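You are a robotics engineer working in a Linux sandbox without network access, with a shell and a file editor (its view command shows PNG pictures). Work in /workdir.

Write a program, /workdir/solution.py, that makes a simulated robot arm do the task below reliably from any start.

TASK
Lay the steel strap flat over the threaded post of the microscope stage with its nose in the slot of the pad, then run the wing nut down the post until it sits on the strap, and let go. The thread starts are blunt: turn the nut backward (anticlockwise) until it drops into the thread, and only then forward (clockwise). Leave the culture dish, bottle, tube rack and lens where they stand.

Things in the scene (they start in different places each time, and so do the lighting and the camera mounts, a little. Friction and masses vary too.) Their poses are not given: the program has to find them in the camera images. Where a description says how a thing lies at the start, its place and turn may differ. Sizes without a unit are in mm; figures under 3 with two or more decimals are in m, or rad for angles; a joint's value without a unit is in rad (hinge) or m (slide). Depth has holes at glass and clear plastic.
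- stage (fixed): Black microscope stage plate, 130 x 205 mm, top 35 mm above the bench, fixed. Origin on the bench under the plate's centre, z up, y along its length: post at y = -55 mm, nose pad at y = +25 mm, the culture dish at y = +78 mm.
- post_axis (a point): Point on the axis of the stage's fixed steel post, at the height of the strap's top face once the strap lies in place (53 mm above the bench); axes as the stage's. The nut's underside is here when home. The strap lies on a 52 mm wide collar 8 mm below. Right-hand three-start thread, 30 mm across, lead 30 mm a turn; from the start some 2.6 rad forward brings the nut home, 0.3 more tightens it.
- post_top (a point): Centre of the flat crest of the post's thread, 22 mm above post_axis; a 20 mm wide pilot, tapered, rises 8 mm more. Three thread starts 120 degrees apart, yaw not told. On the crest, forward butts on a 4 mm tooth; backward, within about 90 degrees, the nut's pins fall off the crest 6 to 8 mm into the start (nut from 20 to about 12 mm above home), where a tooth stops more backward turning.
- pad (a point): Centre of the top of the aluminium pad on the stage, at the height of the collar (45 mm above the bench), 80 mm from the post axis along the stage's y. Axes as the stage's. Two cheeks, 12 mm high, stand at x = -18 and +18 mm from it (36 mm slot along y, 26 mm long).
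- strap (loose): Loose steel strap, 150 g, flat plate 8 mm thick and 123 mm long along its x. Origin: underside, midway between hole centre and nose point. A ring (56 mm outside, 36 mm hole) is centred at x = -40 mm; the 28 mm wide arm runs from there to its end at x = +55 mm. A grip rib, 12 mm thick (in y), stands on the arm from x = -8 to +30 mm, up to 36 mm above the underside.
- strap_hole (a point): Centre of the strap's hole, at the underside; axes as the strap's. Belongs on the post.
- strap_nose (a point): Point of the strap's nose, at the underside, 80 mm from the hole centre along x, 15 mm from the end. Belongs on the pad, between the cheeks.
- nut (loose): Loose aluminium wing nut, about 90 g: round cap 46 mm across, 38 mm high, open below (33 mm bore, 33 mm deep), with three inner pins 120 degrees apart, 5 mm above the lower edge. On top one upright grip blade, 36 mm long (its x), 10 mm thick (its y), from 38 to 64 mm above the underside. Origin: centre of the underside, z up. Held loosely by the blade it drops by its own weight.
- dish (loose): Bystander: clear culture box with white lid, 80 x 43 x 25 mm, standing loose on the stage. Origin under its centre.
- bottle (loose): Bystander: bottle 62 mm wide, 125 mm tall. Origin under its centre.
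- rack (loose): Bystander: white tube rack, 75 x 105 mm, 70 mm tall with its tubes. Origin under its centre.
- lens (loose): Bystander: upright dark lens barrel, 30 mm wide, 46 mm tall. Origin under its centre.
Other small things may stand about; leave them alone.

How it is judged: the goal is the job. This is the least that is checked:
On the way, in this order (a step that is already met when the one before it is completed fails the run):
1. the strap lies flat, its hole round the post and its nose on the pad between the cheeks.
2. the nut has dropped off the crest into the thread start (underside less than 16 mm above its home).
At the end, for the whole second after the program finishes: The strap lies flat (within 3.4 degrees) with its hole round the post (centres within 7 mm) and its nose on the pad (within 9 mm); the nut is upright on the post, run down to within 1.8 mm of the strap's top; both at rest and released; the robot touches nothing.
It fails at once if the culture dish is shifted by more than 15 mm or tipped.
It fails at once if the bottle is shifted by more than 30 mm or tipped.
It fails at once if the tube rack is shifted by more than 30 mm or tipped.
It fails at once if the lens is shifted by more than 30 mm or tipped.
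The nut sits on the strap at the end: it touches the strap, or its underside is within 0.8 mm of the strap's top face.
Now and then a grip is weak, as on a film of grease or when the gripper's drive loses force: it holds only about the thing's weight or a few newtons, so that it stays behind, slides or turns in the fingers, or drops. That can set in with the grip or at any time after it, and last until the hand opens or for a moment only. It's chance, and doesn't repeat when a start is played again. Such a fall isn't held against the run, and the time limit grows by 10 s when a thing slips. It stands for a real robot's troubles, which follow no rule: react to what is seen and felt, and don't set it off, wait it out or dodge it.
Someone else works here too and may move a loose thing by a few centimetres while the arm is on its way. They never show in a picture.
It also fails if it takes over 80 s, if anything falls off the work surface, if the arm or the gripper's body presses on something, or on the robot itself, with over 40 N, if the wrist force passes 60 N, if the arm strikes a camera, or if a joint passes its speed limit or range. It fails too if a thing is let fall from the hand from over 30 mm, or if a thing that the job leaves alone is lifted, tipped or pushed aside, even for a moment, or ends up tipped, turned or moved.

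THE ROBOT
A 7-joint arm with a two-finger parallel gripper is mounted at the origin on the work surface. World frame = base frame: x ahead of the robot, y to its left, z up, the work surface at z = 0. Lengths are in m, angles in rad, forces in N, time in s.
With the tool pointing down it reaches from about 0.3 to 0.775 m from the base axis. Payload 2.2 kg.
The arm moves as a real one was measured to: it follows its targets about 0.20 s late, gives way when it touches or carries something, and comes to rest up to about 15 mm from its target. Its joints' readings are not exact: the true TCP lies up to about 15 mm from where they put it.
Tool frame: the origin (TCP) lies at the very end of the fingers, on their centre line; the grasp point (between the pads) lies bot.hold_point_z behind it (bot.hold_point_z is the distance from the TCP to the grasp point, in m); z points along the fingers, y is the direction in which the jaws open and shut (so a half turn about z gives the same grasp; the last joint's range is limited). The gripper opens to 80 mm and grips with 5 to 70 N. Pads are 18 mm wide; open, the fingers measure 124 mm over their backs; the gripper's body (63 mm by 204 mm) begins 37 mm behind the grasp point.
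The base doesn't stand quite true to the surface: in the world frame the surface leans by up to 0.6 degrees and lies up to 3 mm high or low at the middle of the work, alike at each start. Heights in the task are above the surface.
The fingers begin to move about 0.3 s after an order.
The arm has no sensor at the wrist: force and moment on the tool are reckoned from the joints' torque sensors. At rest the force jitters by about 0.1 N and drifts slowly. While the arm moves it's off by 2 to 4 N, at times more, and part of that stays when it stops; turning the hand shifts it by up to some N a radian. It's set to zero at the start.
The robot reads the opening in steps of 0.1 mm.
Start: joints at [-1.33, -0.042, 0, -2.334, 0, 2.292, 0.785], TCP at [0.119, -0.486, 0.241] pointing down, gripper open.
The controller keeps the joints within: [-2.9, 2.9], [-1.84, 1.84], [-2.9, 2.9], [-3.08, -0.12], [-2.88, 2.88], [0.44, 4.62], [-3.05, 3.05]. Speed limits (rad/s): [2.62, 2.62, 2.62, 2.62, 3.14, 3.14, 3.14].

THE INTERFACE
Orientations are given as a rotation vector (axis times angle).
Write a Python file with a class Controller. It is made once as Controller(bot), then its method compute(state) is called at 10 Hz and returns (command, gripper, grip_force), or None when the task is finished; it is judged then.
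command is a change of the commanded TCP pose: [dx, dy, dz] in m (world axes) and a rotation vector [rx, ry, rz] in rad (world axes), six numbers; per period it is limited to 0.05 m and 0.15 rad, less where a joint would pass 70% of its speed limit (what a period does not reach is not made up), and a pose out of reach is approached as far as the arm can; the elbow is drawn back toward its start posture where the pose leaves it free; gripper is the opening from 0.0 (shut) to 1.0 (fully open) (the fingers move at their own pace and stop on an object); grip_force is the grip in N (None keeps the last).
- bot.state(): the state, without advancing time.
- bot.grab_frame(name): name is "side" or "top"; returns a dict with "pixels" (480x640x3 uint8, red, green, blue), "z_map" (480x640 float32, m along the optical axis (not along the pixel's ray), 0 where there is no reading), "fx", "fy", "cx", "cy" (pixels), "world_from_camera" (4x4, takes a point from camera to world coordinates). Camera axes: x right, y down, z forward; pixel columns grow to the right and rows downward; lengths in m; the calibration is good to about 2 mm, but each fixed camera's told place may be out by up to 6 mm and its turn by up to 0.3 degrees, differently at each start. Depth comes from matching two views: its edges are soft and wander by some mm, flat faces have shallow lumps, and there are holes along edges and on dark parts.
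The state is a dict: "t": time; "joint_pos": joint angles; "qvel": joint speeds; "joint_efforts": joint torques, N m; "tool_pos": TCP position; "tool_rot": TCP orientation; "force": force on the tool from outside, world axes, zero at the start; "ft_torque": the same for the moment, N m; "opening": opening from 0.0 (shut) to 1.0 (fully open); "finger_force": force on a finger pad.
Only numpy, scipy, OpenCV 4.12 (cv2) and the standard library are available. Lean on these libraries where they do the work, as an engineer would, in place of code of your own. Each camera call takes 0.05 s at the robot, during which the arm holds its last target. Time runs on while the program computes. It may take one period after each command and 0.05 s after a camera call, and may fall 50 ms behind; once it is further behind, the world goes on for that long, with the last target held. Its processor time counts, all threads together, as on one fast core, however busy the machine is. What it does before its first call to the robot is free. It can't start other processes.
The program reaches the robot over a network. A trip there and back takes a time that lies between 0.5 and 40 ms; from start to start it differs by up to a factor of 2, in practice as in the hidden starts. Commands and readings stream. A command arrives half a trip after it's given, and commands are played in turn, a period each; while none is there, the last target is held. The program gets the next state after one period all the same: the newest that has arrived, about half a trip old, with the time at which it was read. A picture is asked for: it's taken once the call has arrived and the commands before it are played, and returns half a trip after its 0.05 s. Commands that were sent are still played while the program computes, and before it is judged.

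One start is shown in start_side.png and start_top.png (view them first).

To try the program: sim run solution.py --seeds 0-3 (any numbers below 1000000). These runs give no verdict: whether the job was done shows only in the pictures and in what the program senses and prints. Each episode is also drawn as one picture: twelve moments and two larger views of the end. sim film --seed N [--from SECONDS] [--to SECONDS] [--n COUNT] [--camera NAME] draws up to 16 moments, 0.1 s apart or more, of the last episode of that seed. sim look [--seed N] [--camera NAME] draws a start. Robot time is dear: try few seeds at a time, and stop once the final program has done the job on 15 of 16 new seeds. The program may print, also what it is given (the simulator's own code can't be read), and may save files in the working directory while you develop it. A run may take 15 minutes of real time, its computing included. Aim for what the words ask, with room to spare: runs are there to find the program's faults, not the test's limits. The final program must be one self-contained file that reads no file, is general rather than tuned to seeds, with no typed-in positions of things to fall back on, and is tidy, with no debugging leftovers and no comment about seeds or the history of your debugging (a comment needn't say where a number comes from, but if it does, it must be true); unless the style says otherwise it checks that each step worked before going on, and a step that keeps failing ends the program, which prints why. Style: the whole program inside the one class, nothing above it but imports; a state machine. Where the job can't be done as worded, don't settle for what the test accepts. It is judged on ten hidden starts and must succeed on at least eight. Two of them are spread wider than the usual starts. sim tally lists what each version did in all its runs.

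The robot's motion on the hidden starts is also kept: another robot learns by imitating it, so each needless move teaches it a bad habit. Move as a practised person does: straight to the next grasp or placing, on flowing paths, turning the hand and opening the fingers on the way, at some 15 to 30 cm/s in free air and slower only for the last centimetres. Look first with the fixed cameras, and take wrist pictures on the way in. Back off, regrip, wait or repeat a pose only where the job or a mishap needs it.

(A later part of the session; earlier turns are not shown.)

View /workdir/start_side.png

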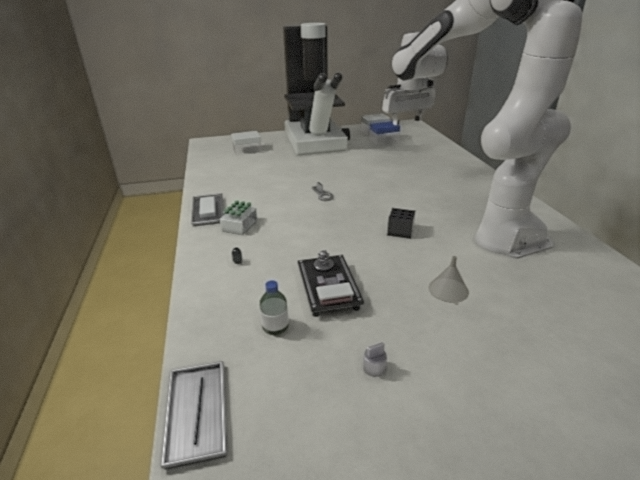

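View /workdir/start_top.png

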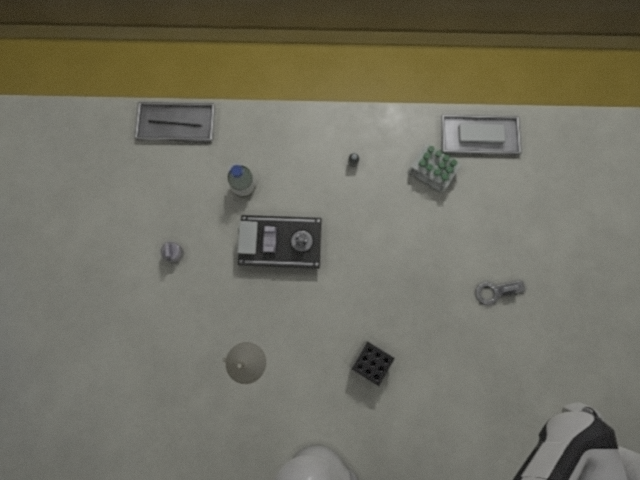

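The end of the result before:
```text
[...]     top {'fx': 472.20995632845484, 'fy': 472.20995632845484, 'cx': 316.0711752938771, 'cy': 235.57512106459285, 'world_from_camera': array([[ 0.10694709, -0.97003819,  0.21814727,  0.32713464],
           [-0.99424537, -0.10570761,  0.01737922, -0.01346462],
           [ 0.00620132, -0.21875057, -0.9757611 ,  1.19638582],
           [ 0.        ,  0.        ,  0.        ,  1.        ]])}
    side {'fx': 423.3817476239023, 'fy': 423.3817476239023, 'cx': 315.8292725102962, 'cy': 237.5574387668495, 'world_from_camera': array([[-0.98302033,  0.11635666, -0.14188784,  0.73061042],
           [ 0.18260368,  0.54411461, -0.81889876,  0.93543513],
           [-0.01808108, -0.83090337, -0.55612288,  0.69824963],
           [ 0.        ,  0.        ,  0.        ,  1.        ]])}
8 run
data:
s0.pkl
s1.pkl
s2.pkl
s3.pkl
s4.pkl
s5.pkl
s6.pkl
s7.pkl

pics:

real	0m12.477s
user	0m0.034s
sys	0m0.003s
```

```bash
cd /workdir; cat > v.py <<'E'
import pickle,numpy as np,cv2
def load(k): return pickle.load(open(f'data/s{k}.pkl','rb'))
def cloud(f):
    v,u=np.mgrid[:480,:640]; z=f['z_map']
    P=np.stack([(u-f['cx'])/f['fx']*z,(v-f['cy'])/f['fy']*z,z],-1); T=f['world_from_camera']
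    return P@T[:3,:3].T+T[:3,3]
if __name__=='__main__':
  for cam in('top','side'):
    ims=[load(k)[0][cam][0]['pixels'][...,::-1] for k in range(8)]
    cv2.imwrite(f'pics/all_{cam}.png',np.vstack([np.hstack(ims[i:i+3]+[ims[0]*0]*(3-len(ims[i:i+3]))) for i in (0,3,6)]))
  fr=load(0)[0]; rows=[]
  for cam in('top','side'):
    f=fr[cam][0]; P=cloud(f); h=cv2.applyColorMap(np.clip((P[...,2]+.01)/.1*255,0,255).astype(np.uint8),cv2.COLORMAP_TURBO); h[f['z_map']==0]=0
    rows.append(cv2.resize(np.hstack([f['pixels'][60:400,100:560,::-1],h[60:400,100:560]]),None,fx=2,fy=2,interpolation=cv2.INTER_NEAREST))
  cv2.imwrite('pics/d.png',np.vstack(rows))
E
python3 v.py
```

View /workdir/pics/all_top.png

View /workdir/pics/all_side.png

View /workdir/pics/d.png

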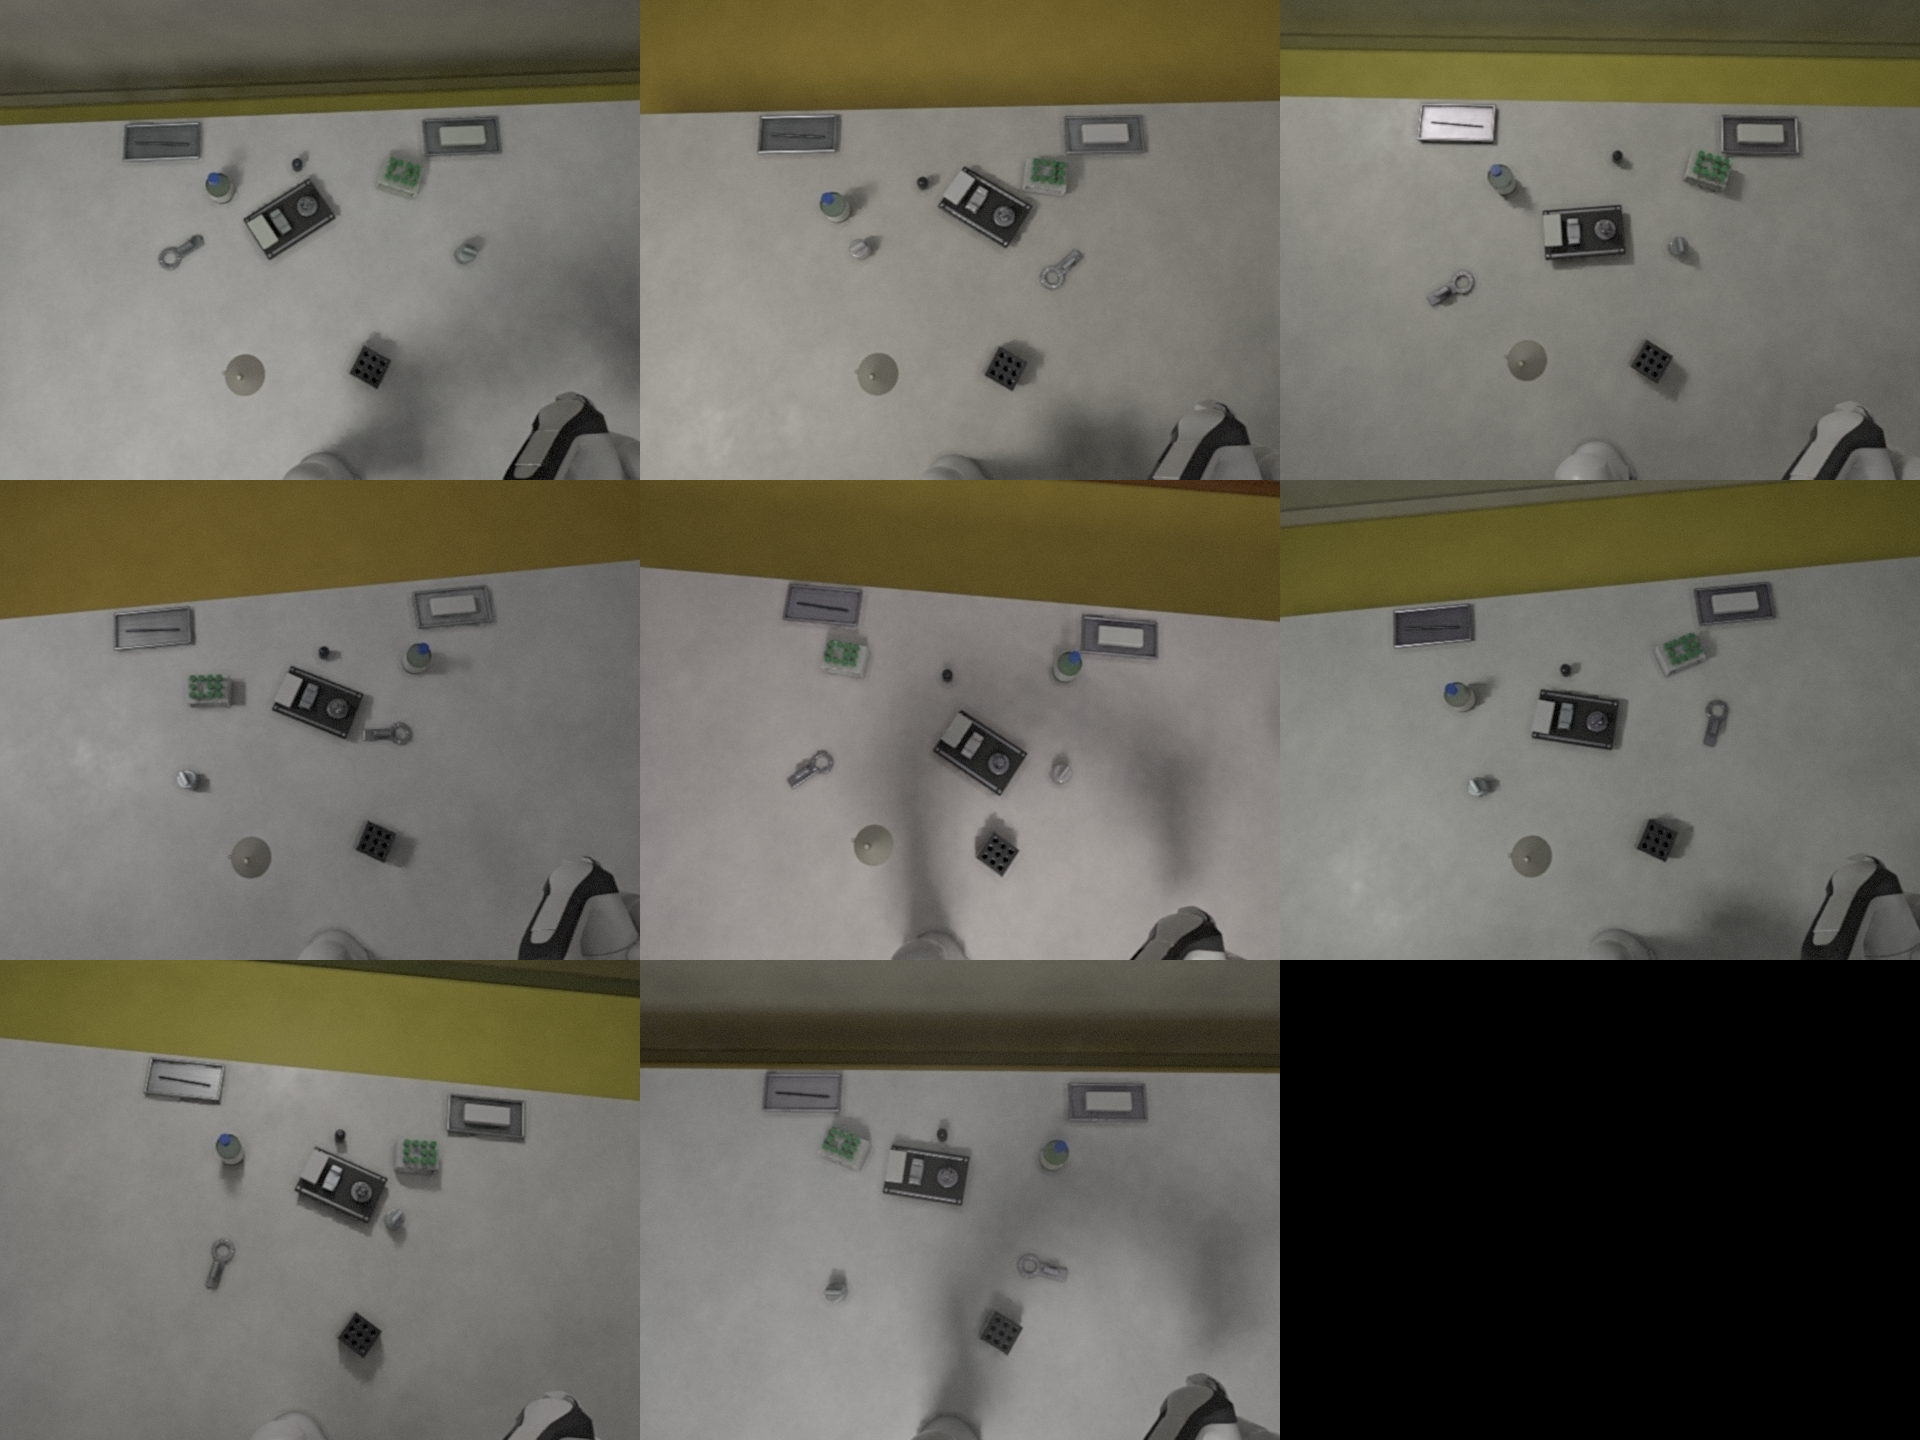

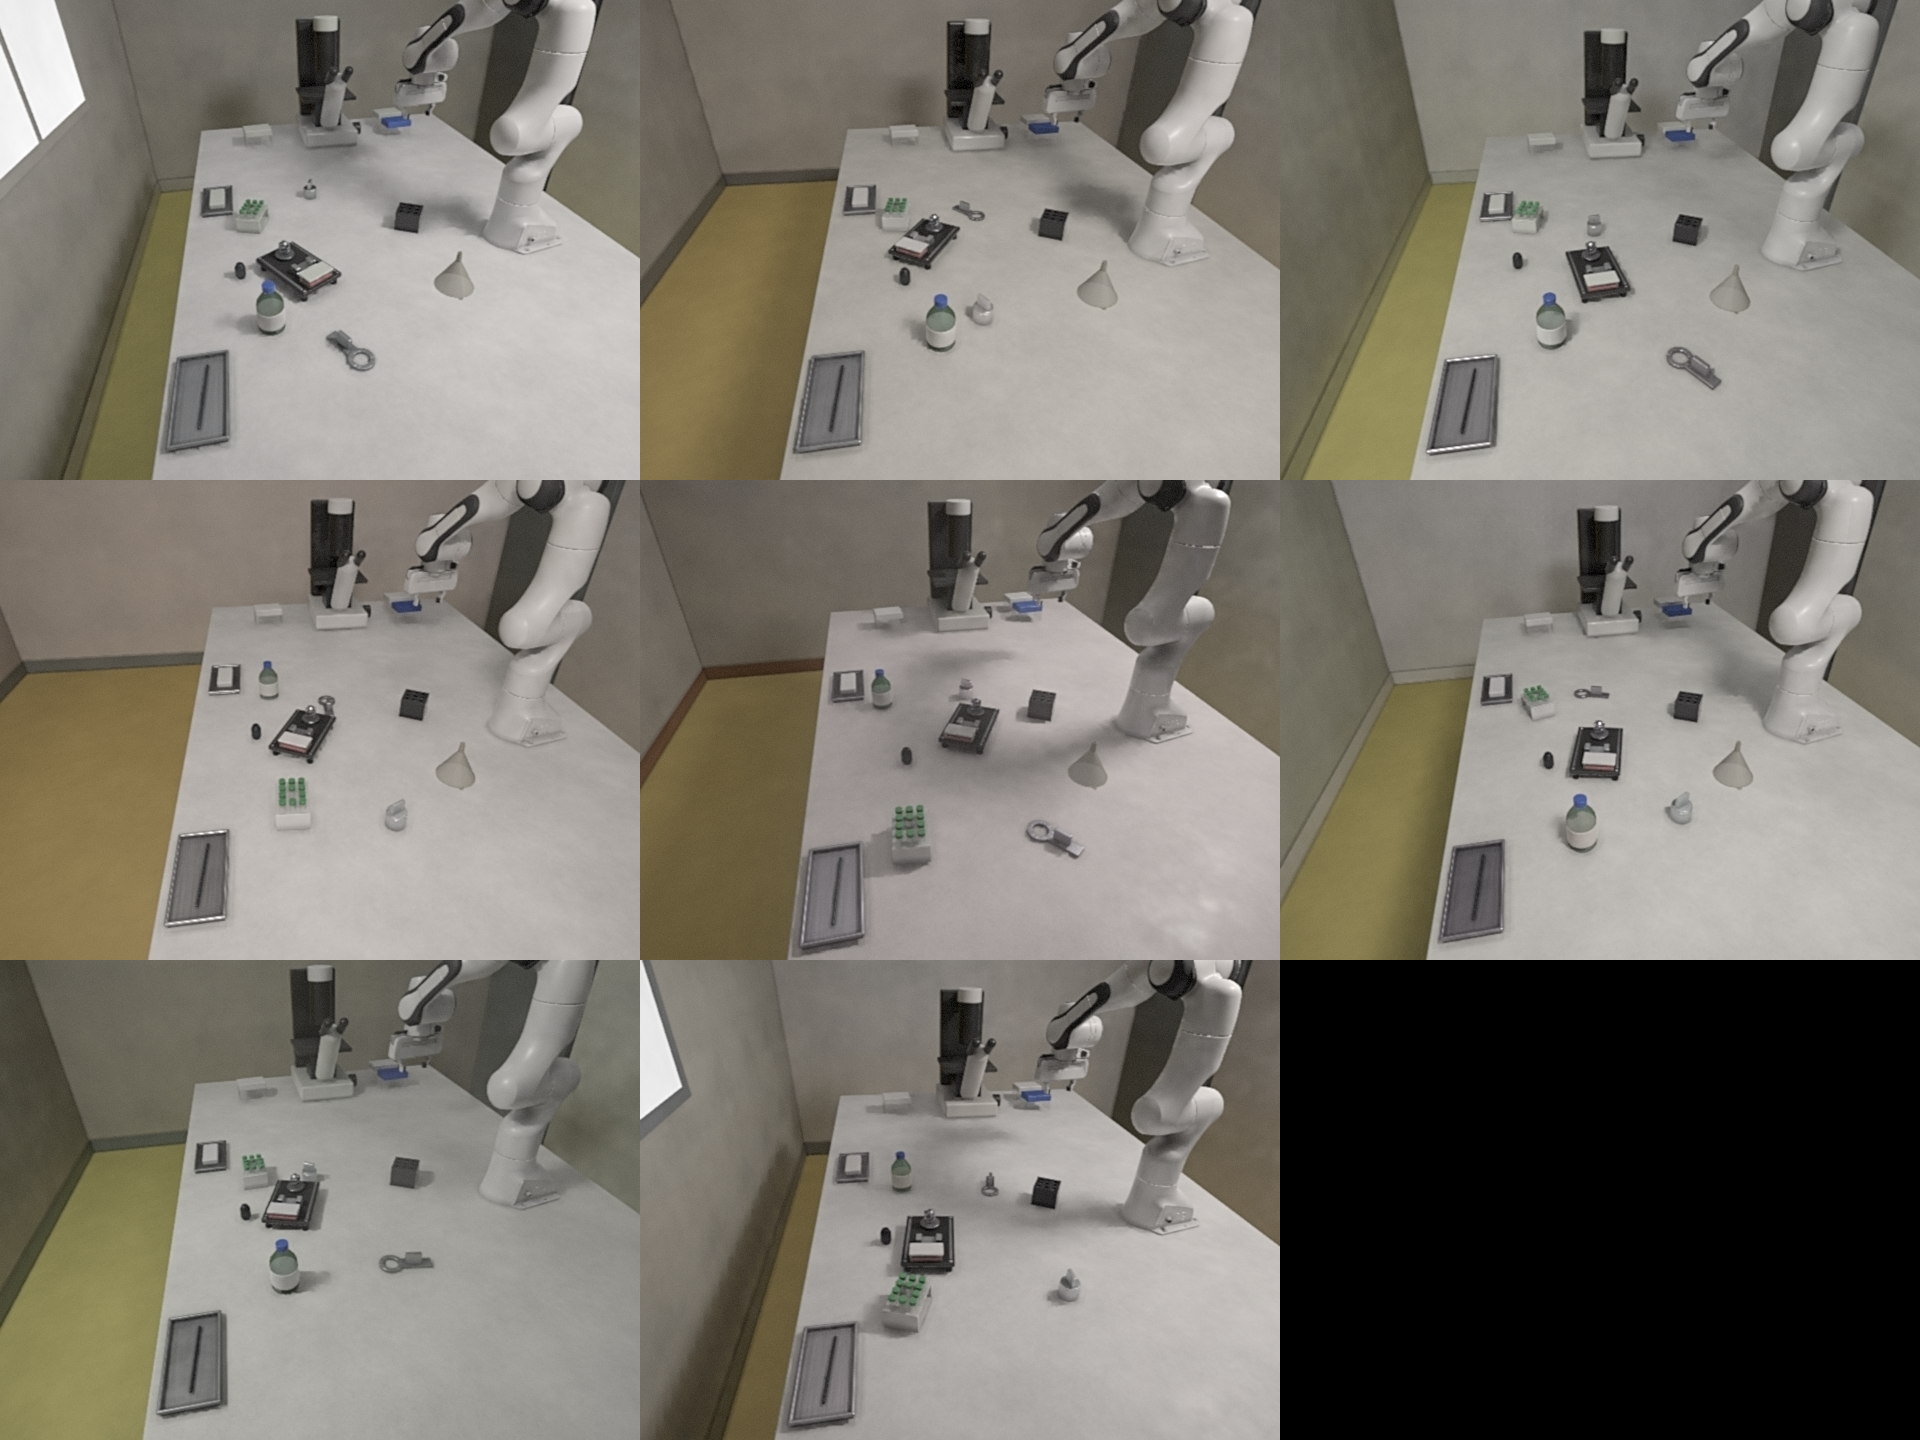

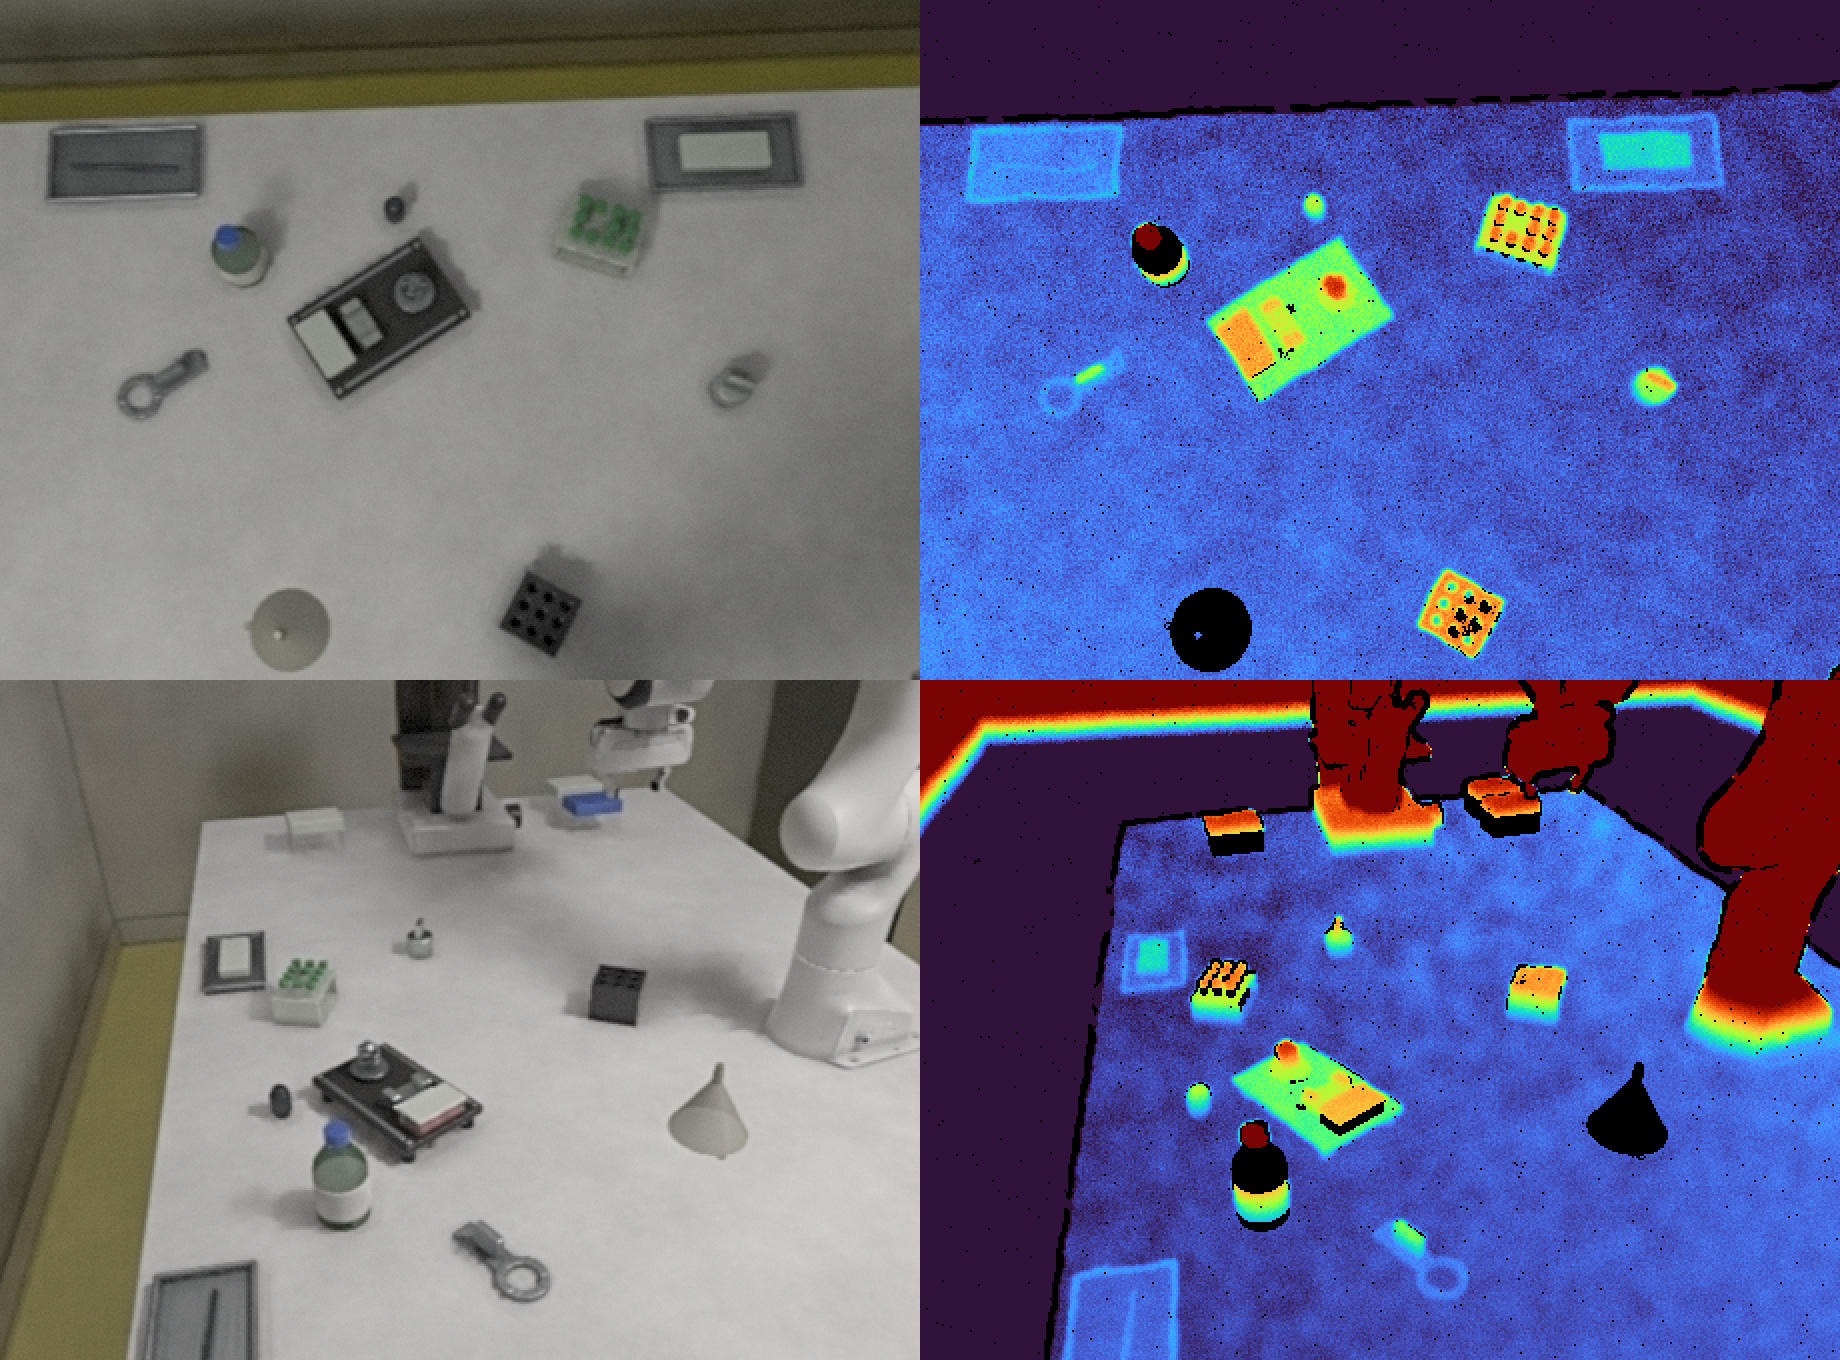

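```bash
cd /workdir; cat > v2.py <<'E'
from v import *
def crop(k,cam,u,v,r=36,s=6):
    fs=load(k)[0][cam]; f=dict(fs[0]); 
    P=cloud(f); h=cv2.applyColorMap(np.clip((P[...,2]+.01)/.1*255,0,255).astype(np.uint8),cv2.COLORMAP_TURBO); h[f['z_map']==0]=0
    im=np.mean([x['pixels'] for x in fs],0).astype(np.uint8)[...,::-1]
    return np.vstack([cv2.resize(cv2.convertScaleAbs(im[v-r:v+r,u-r:u+r],alpha=1.3),None,fx=s,fy=s,interpolation=cv2.INTER_CUBIC),cv2.resize(h[v-r:v+r,u-r:u+r],None,fx=s,fy=s,interpolation=cv2.INTER_NEAREST)])
cv2.imwrite('pics/d.png',np.vstack([np.hstack([crop(0,'top',295,215),crop(0,'top',182,252),crop(0,'top',466,252),crop(6,'top',375,240)]),np.hstack([crop(0,'side',295,262),crop(0,'side',350,350),crop(0,'side',310,190),crop(6,'side',300,225)])]))
for cam in('top','side'):
    fs=load(0)[0][cam]; a,b=fs[0]['z_map'],fs[1]['z_map']; m=(a>0)&(b>0); m[:250]=0;m[340:]=0;m[:,:340]=0;m[:,420:]=0
    print(cam,np.std((a-b)[m])/1.414, np.std(cv2.blur(a-b,(7,7))[m].clip(-.004,.004)), np.std(fs[0]['pixels'].astype(float)-fs[1]['pixels']))
    for k in range(8):
        f=load(k)[0][cam][0]; P=cloud(f); Q=P[(abs(P[...,2])<.02)&(P[...,0]>.2)&(P[...,0]<.75)&(abs(P[...,1])<.5)]
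        for i in range(4):
            A=np.c_[Q[:,:2]-[.5,0],np.ones(len(Q))]; c=np.linalg.lstsq(A,Q[:,2])[0]; r=Q[:,2]-A@c; Q=Q[abs(r)<2.5*r.std()]
        print(k,(c*1000).round(1),r.std())
E
python3 v2.py
```

View /workdir/pics/d.png

```text
top 0.0024213172 0.0022640878 2.7527680066760007
0 [-7.5  5.6  0.9] 0.0024299811521884635
1 [-7.   1.5  4.4] 0.002363703222073025
2 [-7.2 -2.8  5. ] 0.0024442957534758763
3 [-2.9  1.   5.8] 0.002427812298283725
4 [-8.6  0.5  0.2] 0.002445752615659251
5 [-6.5  1.1 -1.2] 0.0024083434601473402
6 [-3.1 -0.2  0.6] 0.002392421369497421
7 [-5.8 -4.   3. ] 0.0024046619461954677
side 0.0022861646 0.002538763 2.3306540990917477
0 [-8.6 -0.4 -1.1] 0.0015886718545447653
1 [-11.2   3.   -4.9] 0.0015571368049321398
2 [-6.  -4.9  2.6] 0.0015843526256577648
3 [-1.1  2.6 -4.2] 0.0016493439077754294
4 [-8.6  3.5 -2.7] 0.0016031858991036655
5 [-4.9  2.4 -0.3] 0.0015934647899289748
6 [-5.5  0.1  1.8] 0.0015708792017061874
7 [-2.8 -0.2  2.2] 0.0015522539848601593
```

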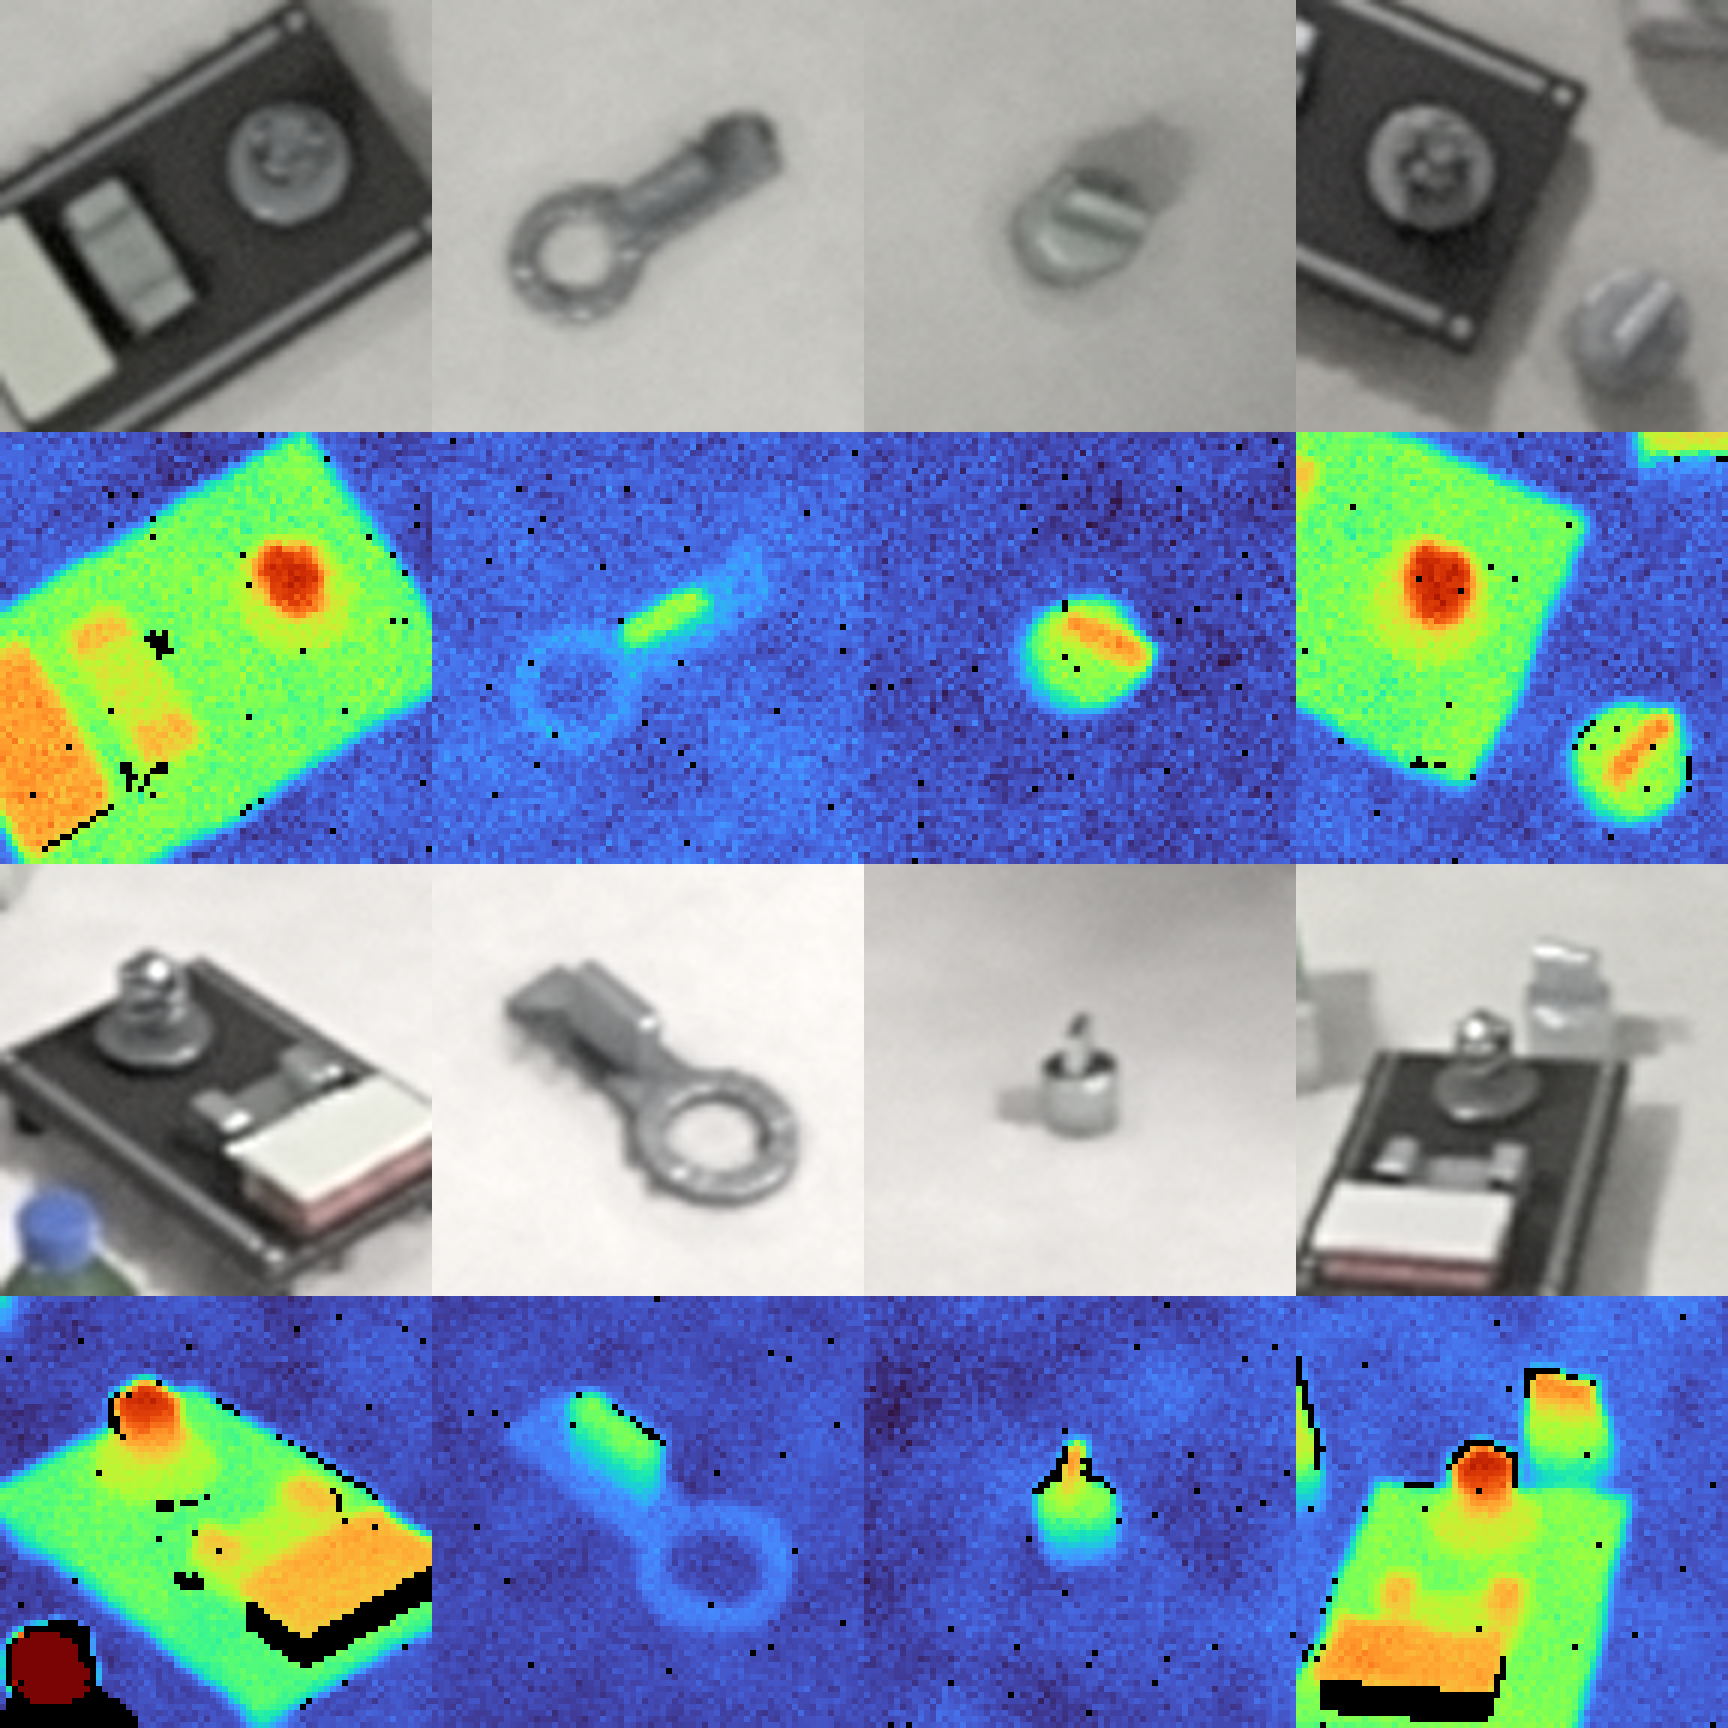

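```bash
cd /workdir; cat > exp1.py <<'E'
import numpy as np, pickle, os
from scipy.spatial.transform import Rotation as R
def down(y): return R.from_euler('z',y)*R.from_euler('x',np.pi)
class Controller:
    def __init__(s,bot):
        s.bot=bot; st=bot.state(); s.p=st['tool_pos'].copy(); s.r=R.from_rotvec(st['tool_rot']); s.log=[]; s.fr=[]; s.g=s.run(); s.o=1.
        s.id=int(bot.grab_frame('top')['world_from_camera'][2,3]*1e4)
    def move(s,p,yaw,T):
        p0=s.p.copy(); r0=s.r; w=(down(yaw)*r0.inv()).as_rotvec(); n=int(T*10)
        for i in range(1,n+1):
            a=i/n; a=a*a*(3-2*a); yield p0+(np.array(p)-p0)*a, R.from_rotvec(w*a)*r0
    def wait(s,T):
        for i in range(int(T*10)): yield s.p,s.r
    def snap(s):
        s.fr.append((s.st,{n:[s.bot.grab_frame(n) for _ in range(2)] for n in('top','side')}))
    def run(s):
        s.snap()
        for p,y,o in (([.45,-.33,.16],-.8,.5),([.55,-.1,.16],0,.15),([.55,-.1,.16],-.8,.15),([.55,-.1,.16],-1.57,.15),([.55,-.1,.16],0,.5),([.55,-.1,.16],.8,.5),([.55,-.1,.16],1.57,.5),([.45,.3,.16],.8,.5),([.45,.3,.16],0,.5)):
            s.o=o
            yield from s.move(p,y,2); yield from s.wait(1.2); s.snap()
        for ax in range(3):
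            for d in (.001,.002,.004,-.002,-.005):
                p=s.p.copy(); p[ax]+=d
                yield from s.move(p,0,.1); yield from s.wait(.9)
    def compute(s,st):
        s.st=st
        try: p,r=next(s.g)
        except StopIteration:
            pickle.dump((s.log,s.fr),open(f'data/e1_{s.id}.pkl','wb')); print(s.id); return None
        c=np.r_[p-s.p,(r*s.r.inv()).as_rotvec()]; s.p=np.array(p); s.r=r
        s.log.append((st,s.p.copy(),r.as_rotvec()))
        return c,s.o,20
E
sim run exp1.py --seeds 2-3; ls data pics
```

```text
seed 2: stopped at 47.01 s: the program stopped with an error, or used up its computing time (47.01 s)
  peaks (forces smoothed over 0.04 s; joint_speed as a share of its limit): {'wrist_N': 0.9, 'joint_speed': 0.38}; upsets: ['strap was moved 19 mm at 4.5 s']
  printed:
    Traceback (most recent call last):
      File "/workdir/exp1.py", line 27, in compute
        try: p,r=next(s.g)
                 ~~~~^^^^^
    StopIteration
    
    During handling of the above exception, another exception occurred:
    
    Traceback (most recent call last):
      File "/workdir/exp1.py", line 29, in compute
        pickle.dump((s.log,s.fr),open(f'data/e1_{s.id}.pkl','wb')); print(s.id); return None
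        ~~~~~~~~~~~^^^^^^^^^^^^^^^^^^^^^^^^^^^^^^^^^^^^^^^^^^^^^^^
    OSError: [Errno 27] File too large
seed 3: stopped at 47.53 s: the program stopped with an error, or used up its computing time (47.53 s)
  peaks (forces smoothed over 0.04 s; joint_speed as a share of its limit): {'wrist_N': 0.9, 'joint_speed': 0.38}; upsets: ['strap was moved 25 mm at 26.7 s']
  printed:
    Traceback (most recent call last):
      File "/workdir/exp1.py", line 27, in compute
        try: p,r=next(s.g)
                 ~~~~^^^^^
    StopIteration
    
    During handling of the above exception, another exception occurred:
    
    Traceback (most recent call last):
      File "/workdir/exp1.py", line 29, in compute
        pickle.dump((s.log,s.fr),open(f'data/e1_{s.id}.pkl','wb')); print(s.id); return None
        ~~~~~~~~~~~^^^^^^^^^^^^^^^^^^^^^^^^^^^^^^^^^^^^^^^^^^^^^^^
    OSError: [Errno 27] File too large
seed 2 drawn, picture: /workdir/pics/film_10_2.png
seed 3 drawn, picture: /workdir/pics/film_10_3.png
2 run
data:
e1_12175.pkl
e1_12184.pkl
s0.pkl
s1.pkl
s2.pkl
s3.pkl
s4.pkl
s5.pkl
s6.pkl
s7.pkl

pics:
all_side.png
all_top.png
d.png
film_10_2.png
film_10_3.png
```

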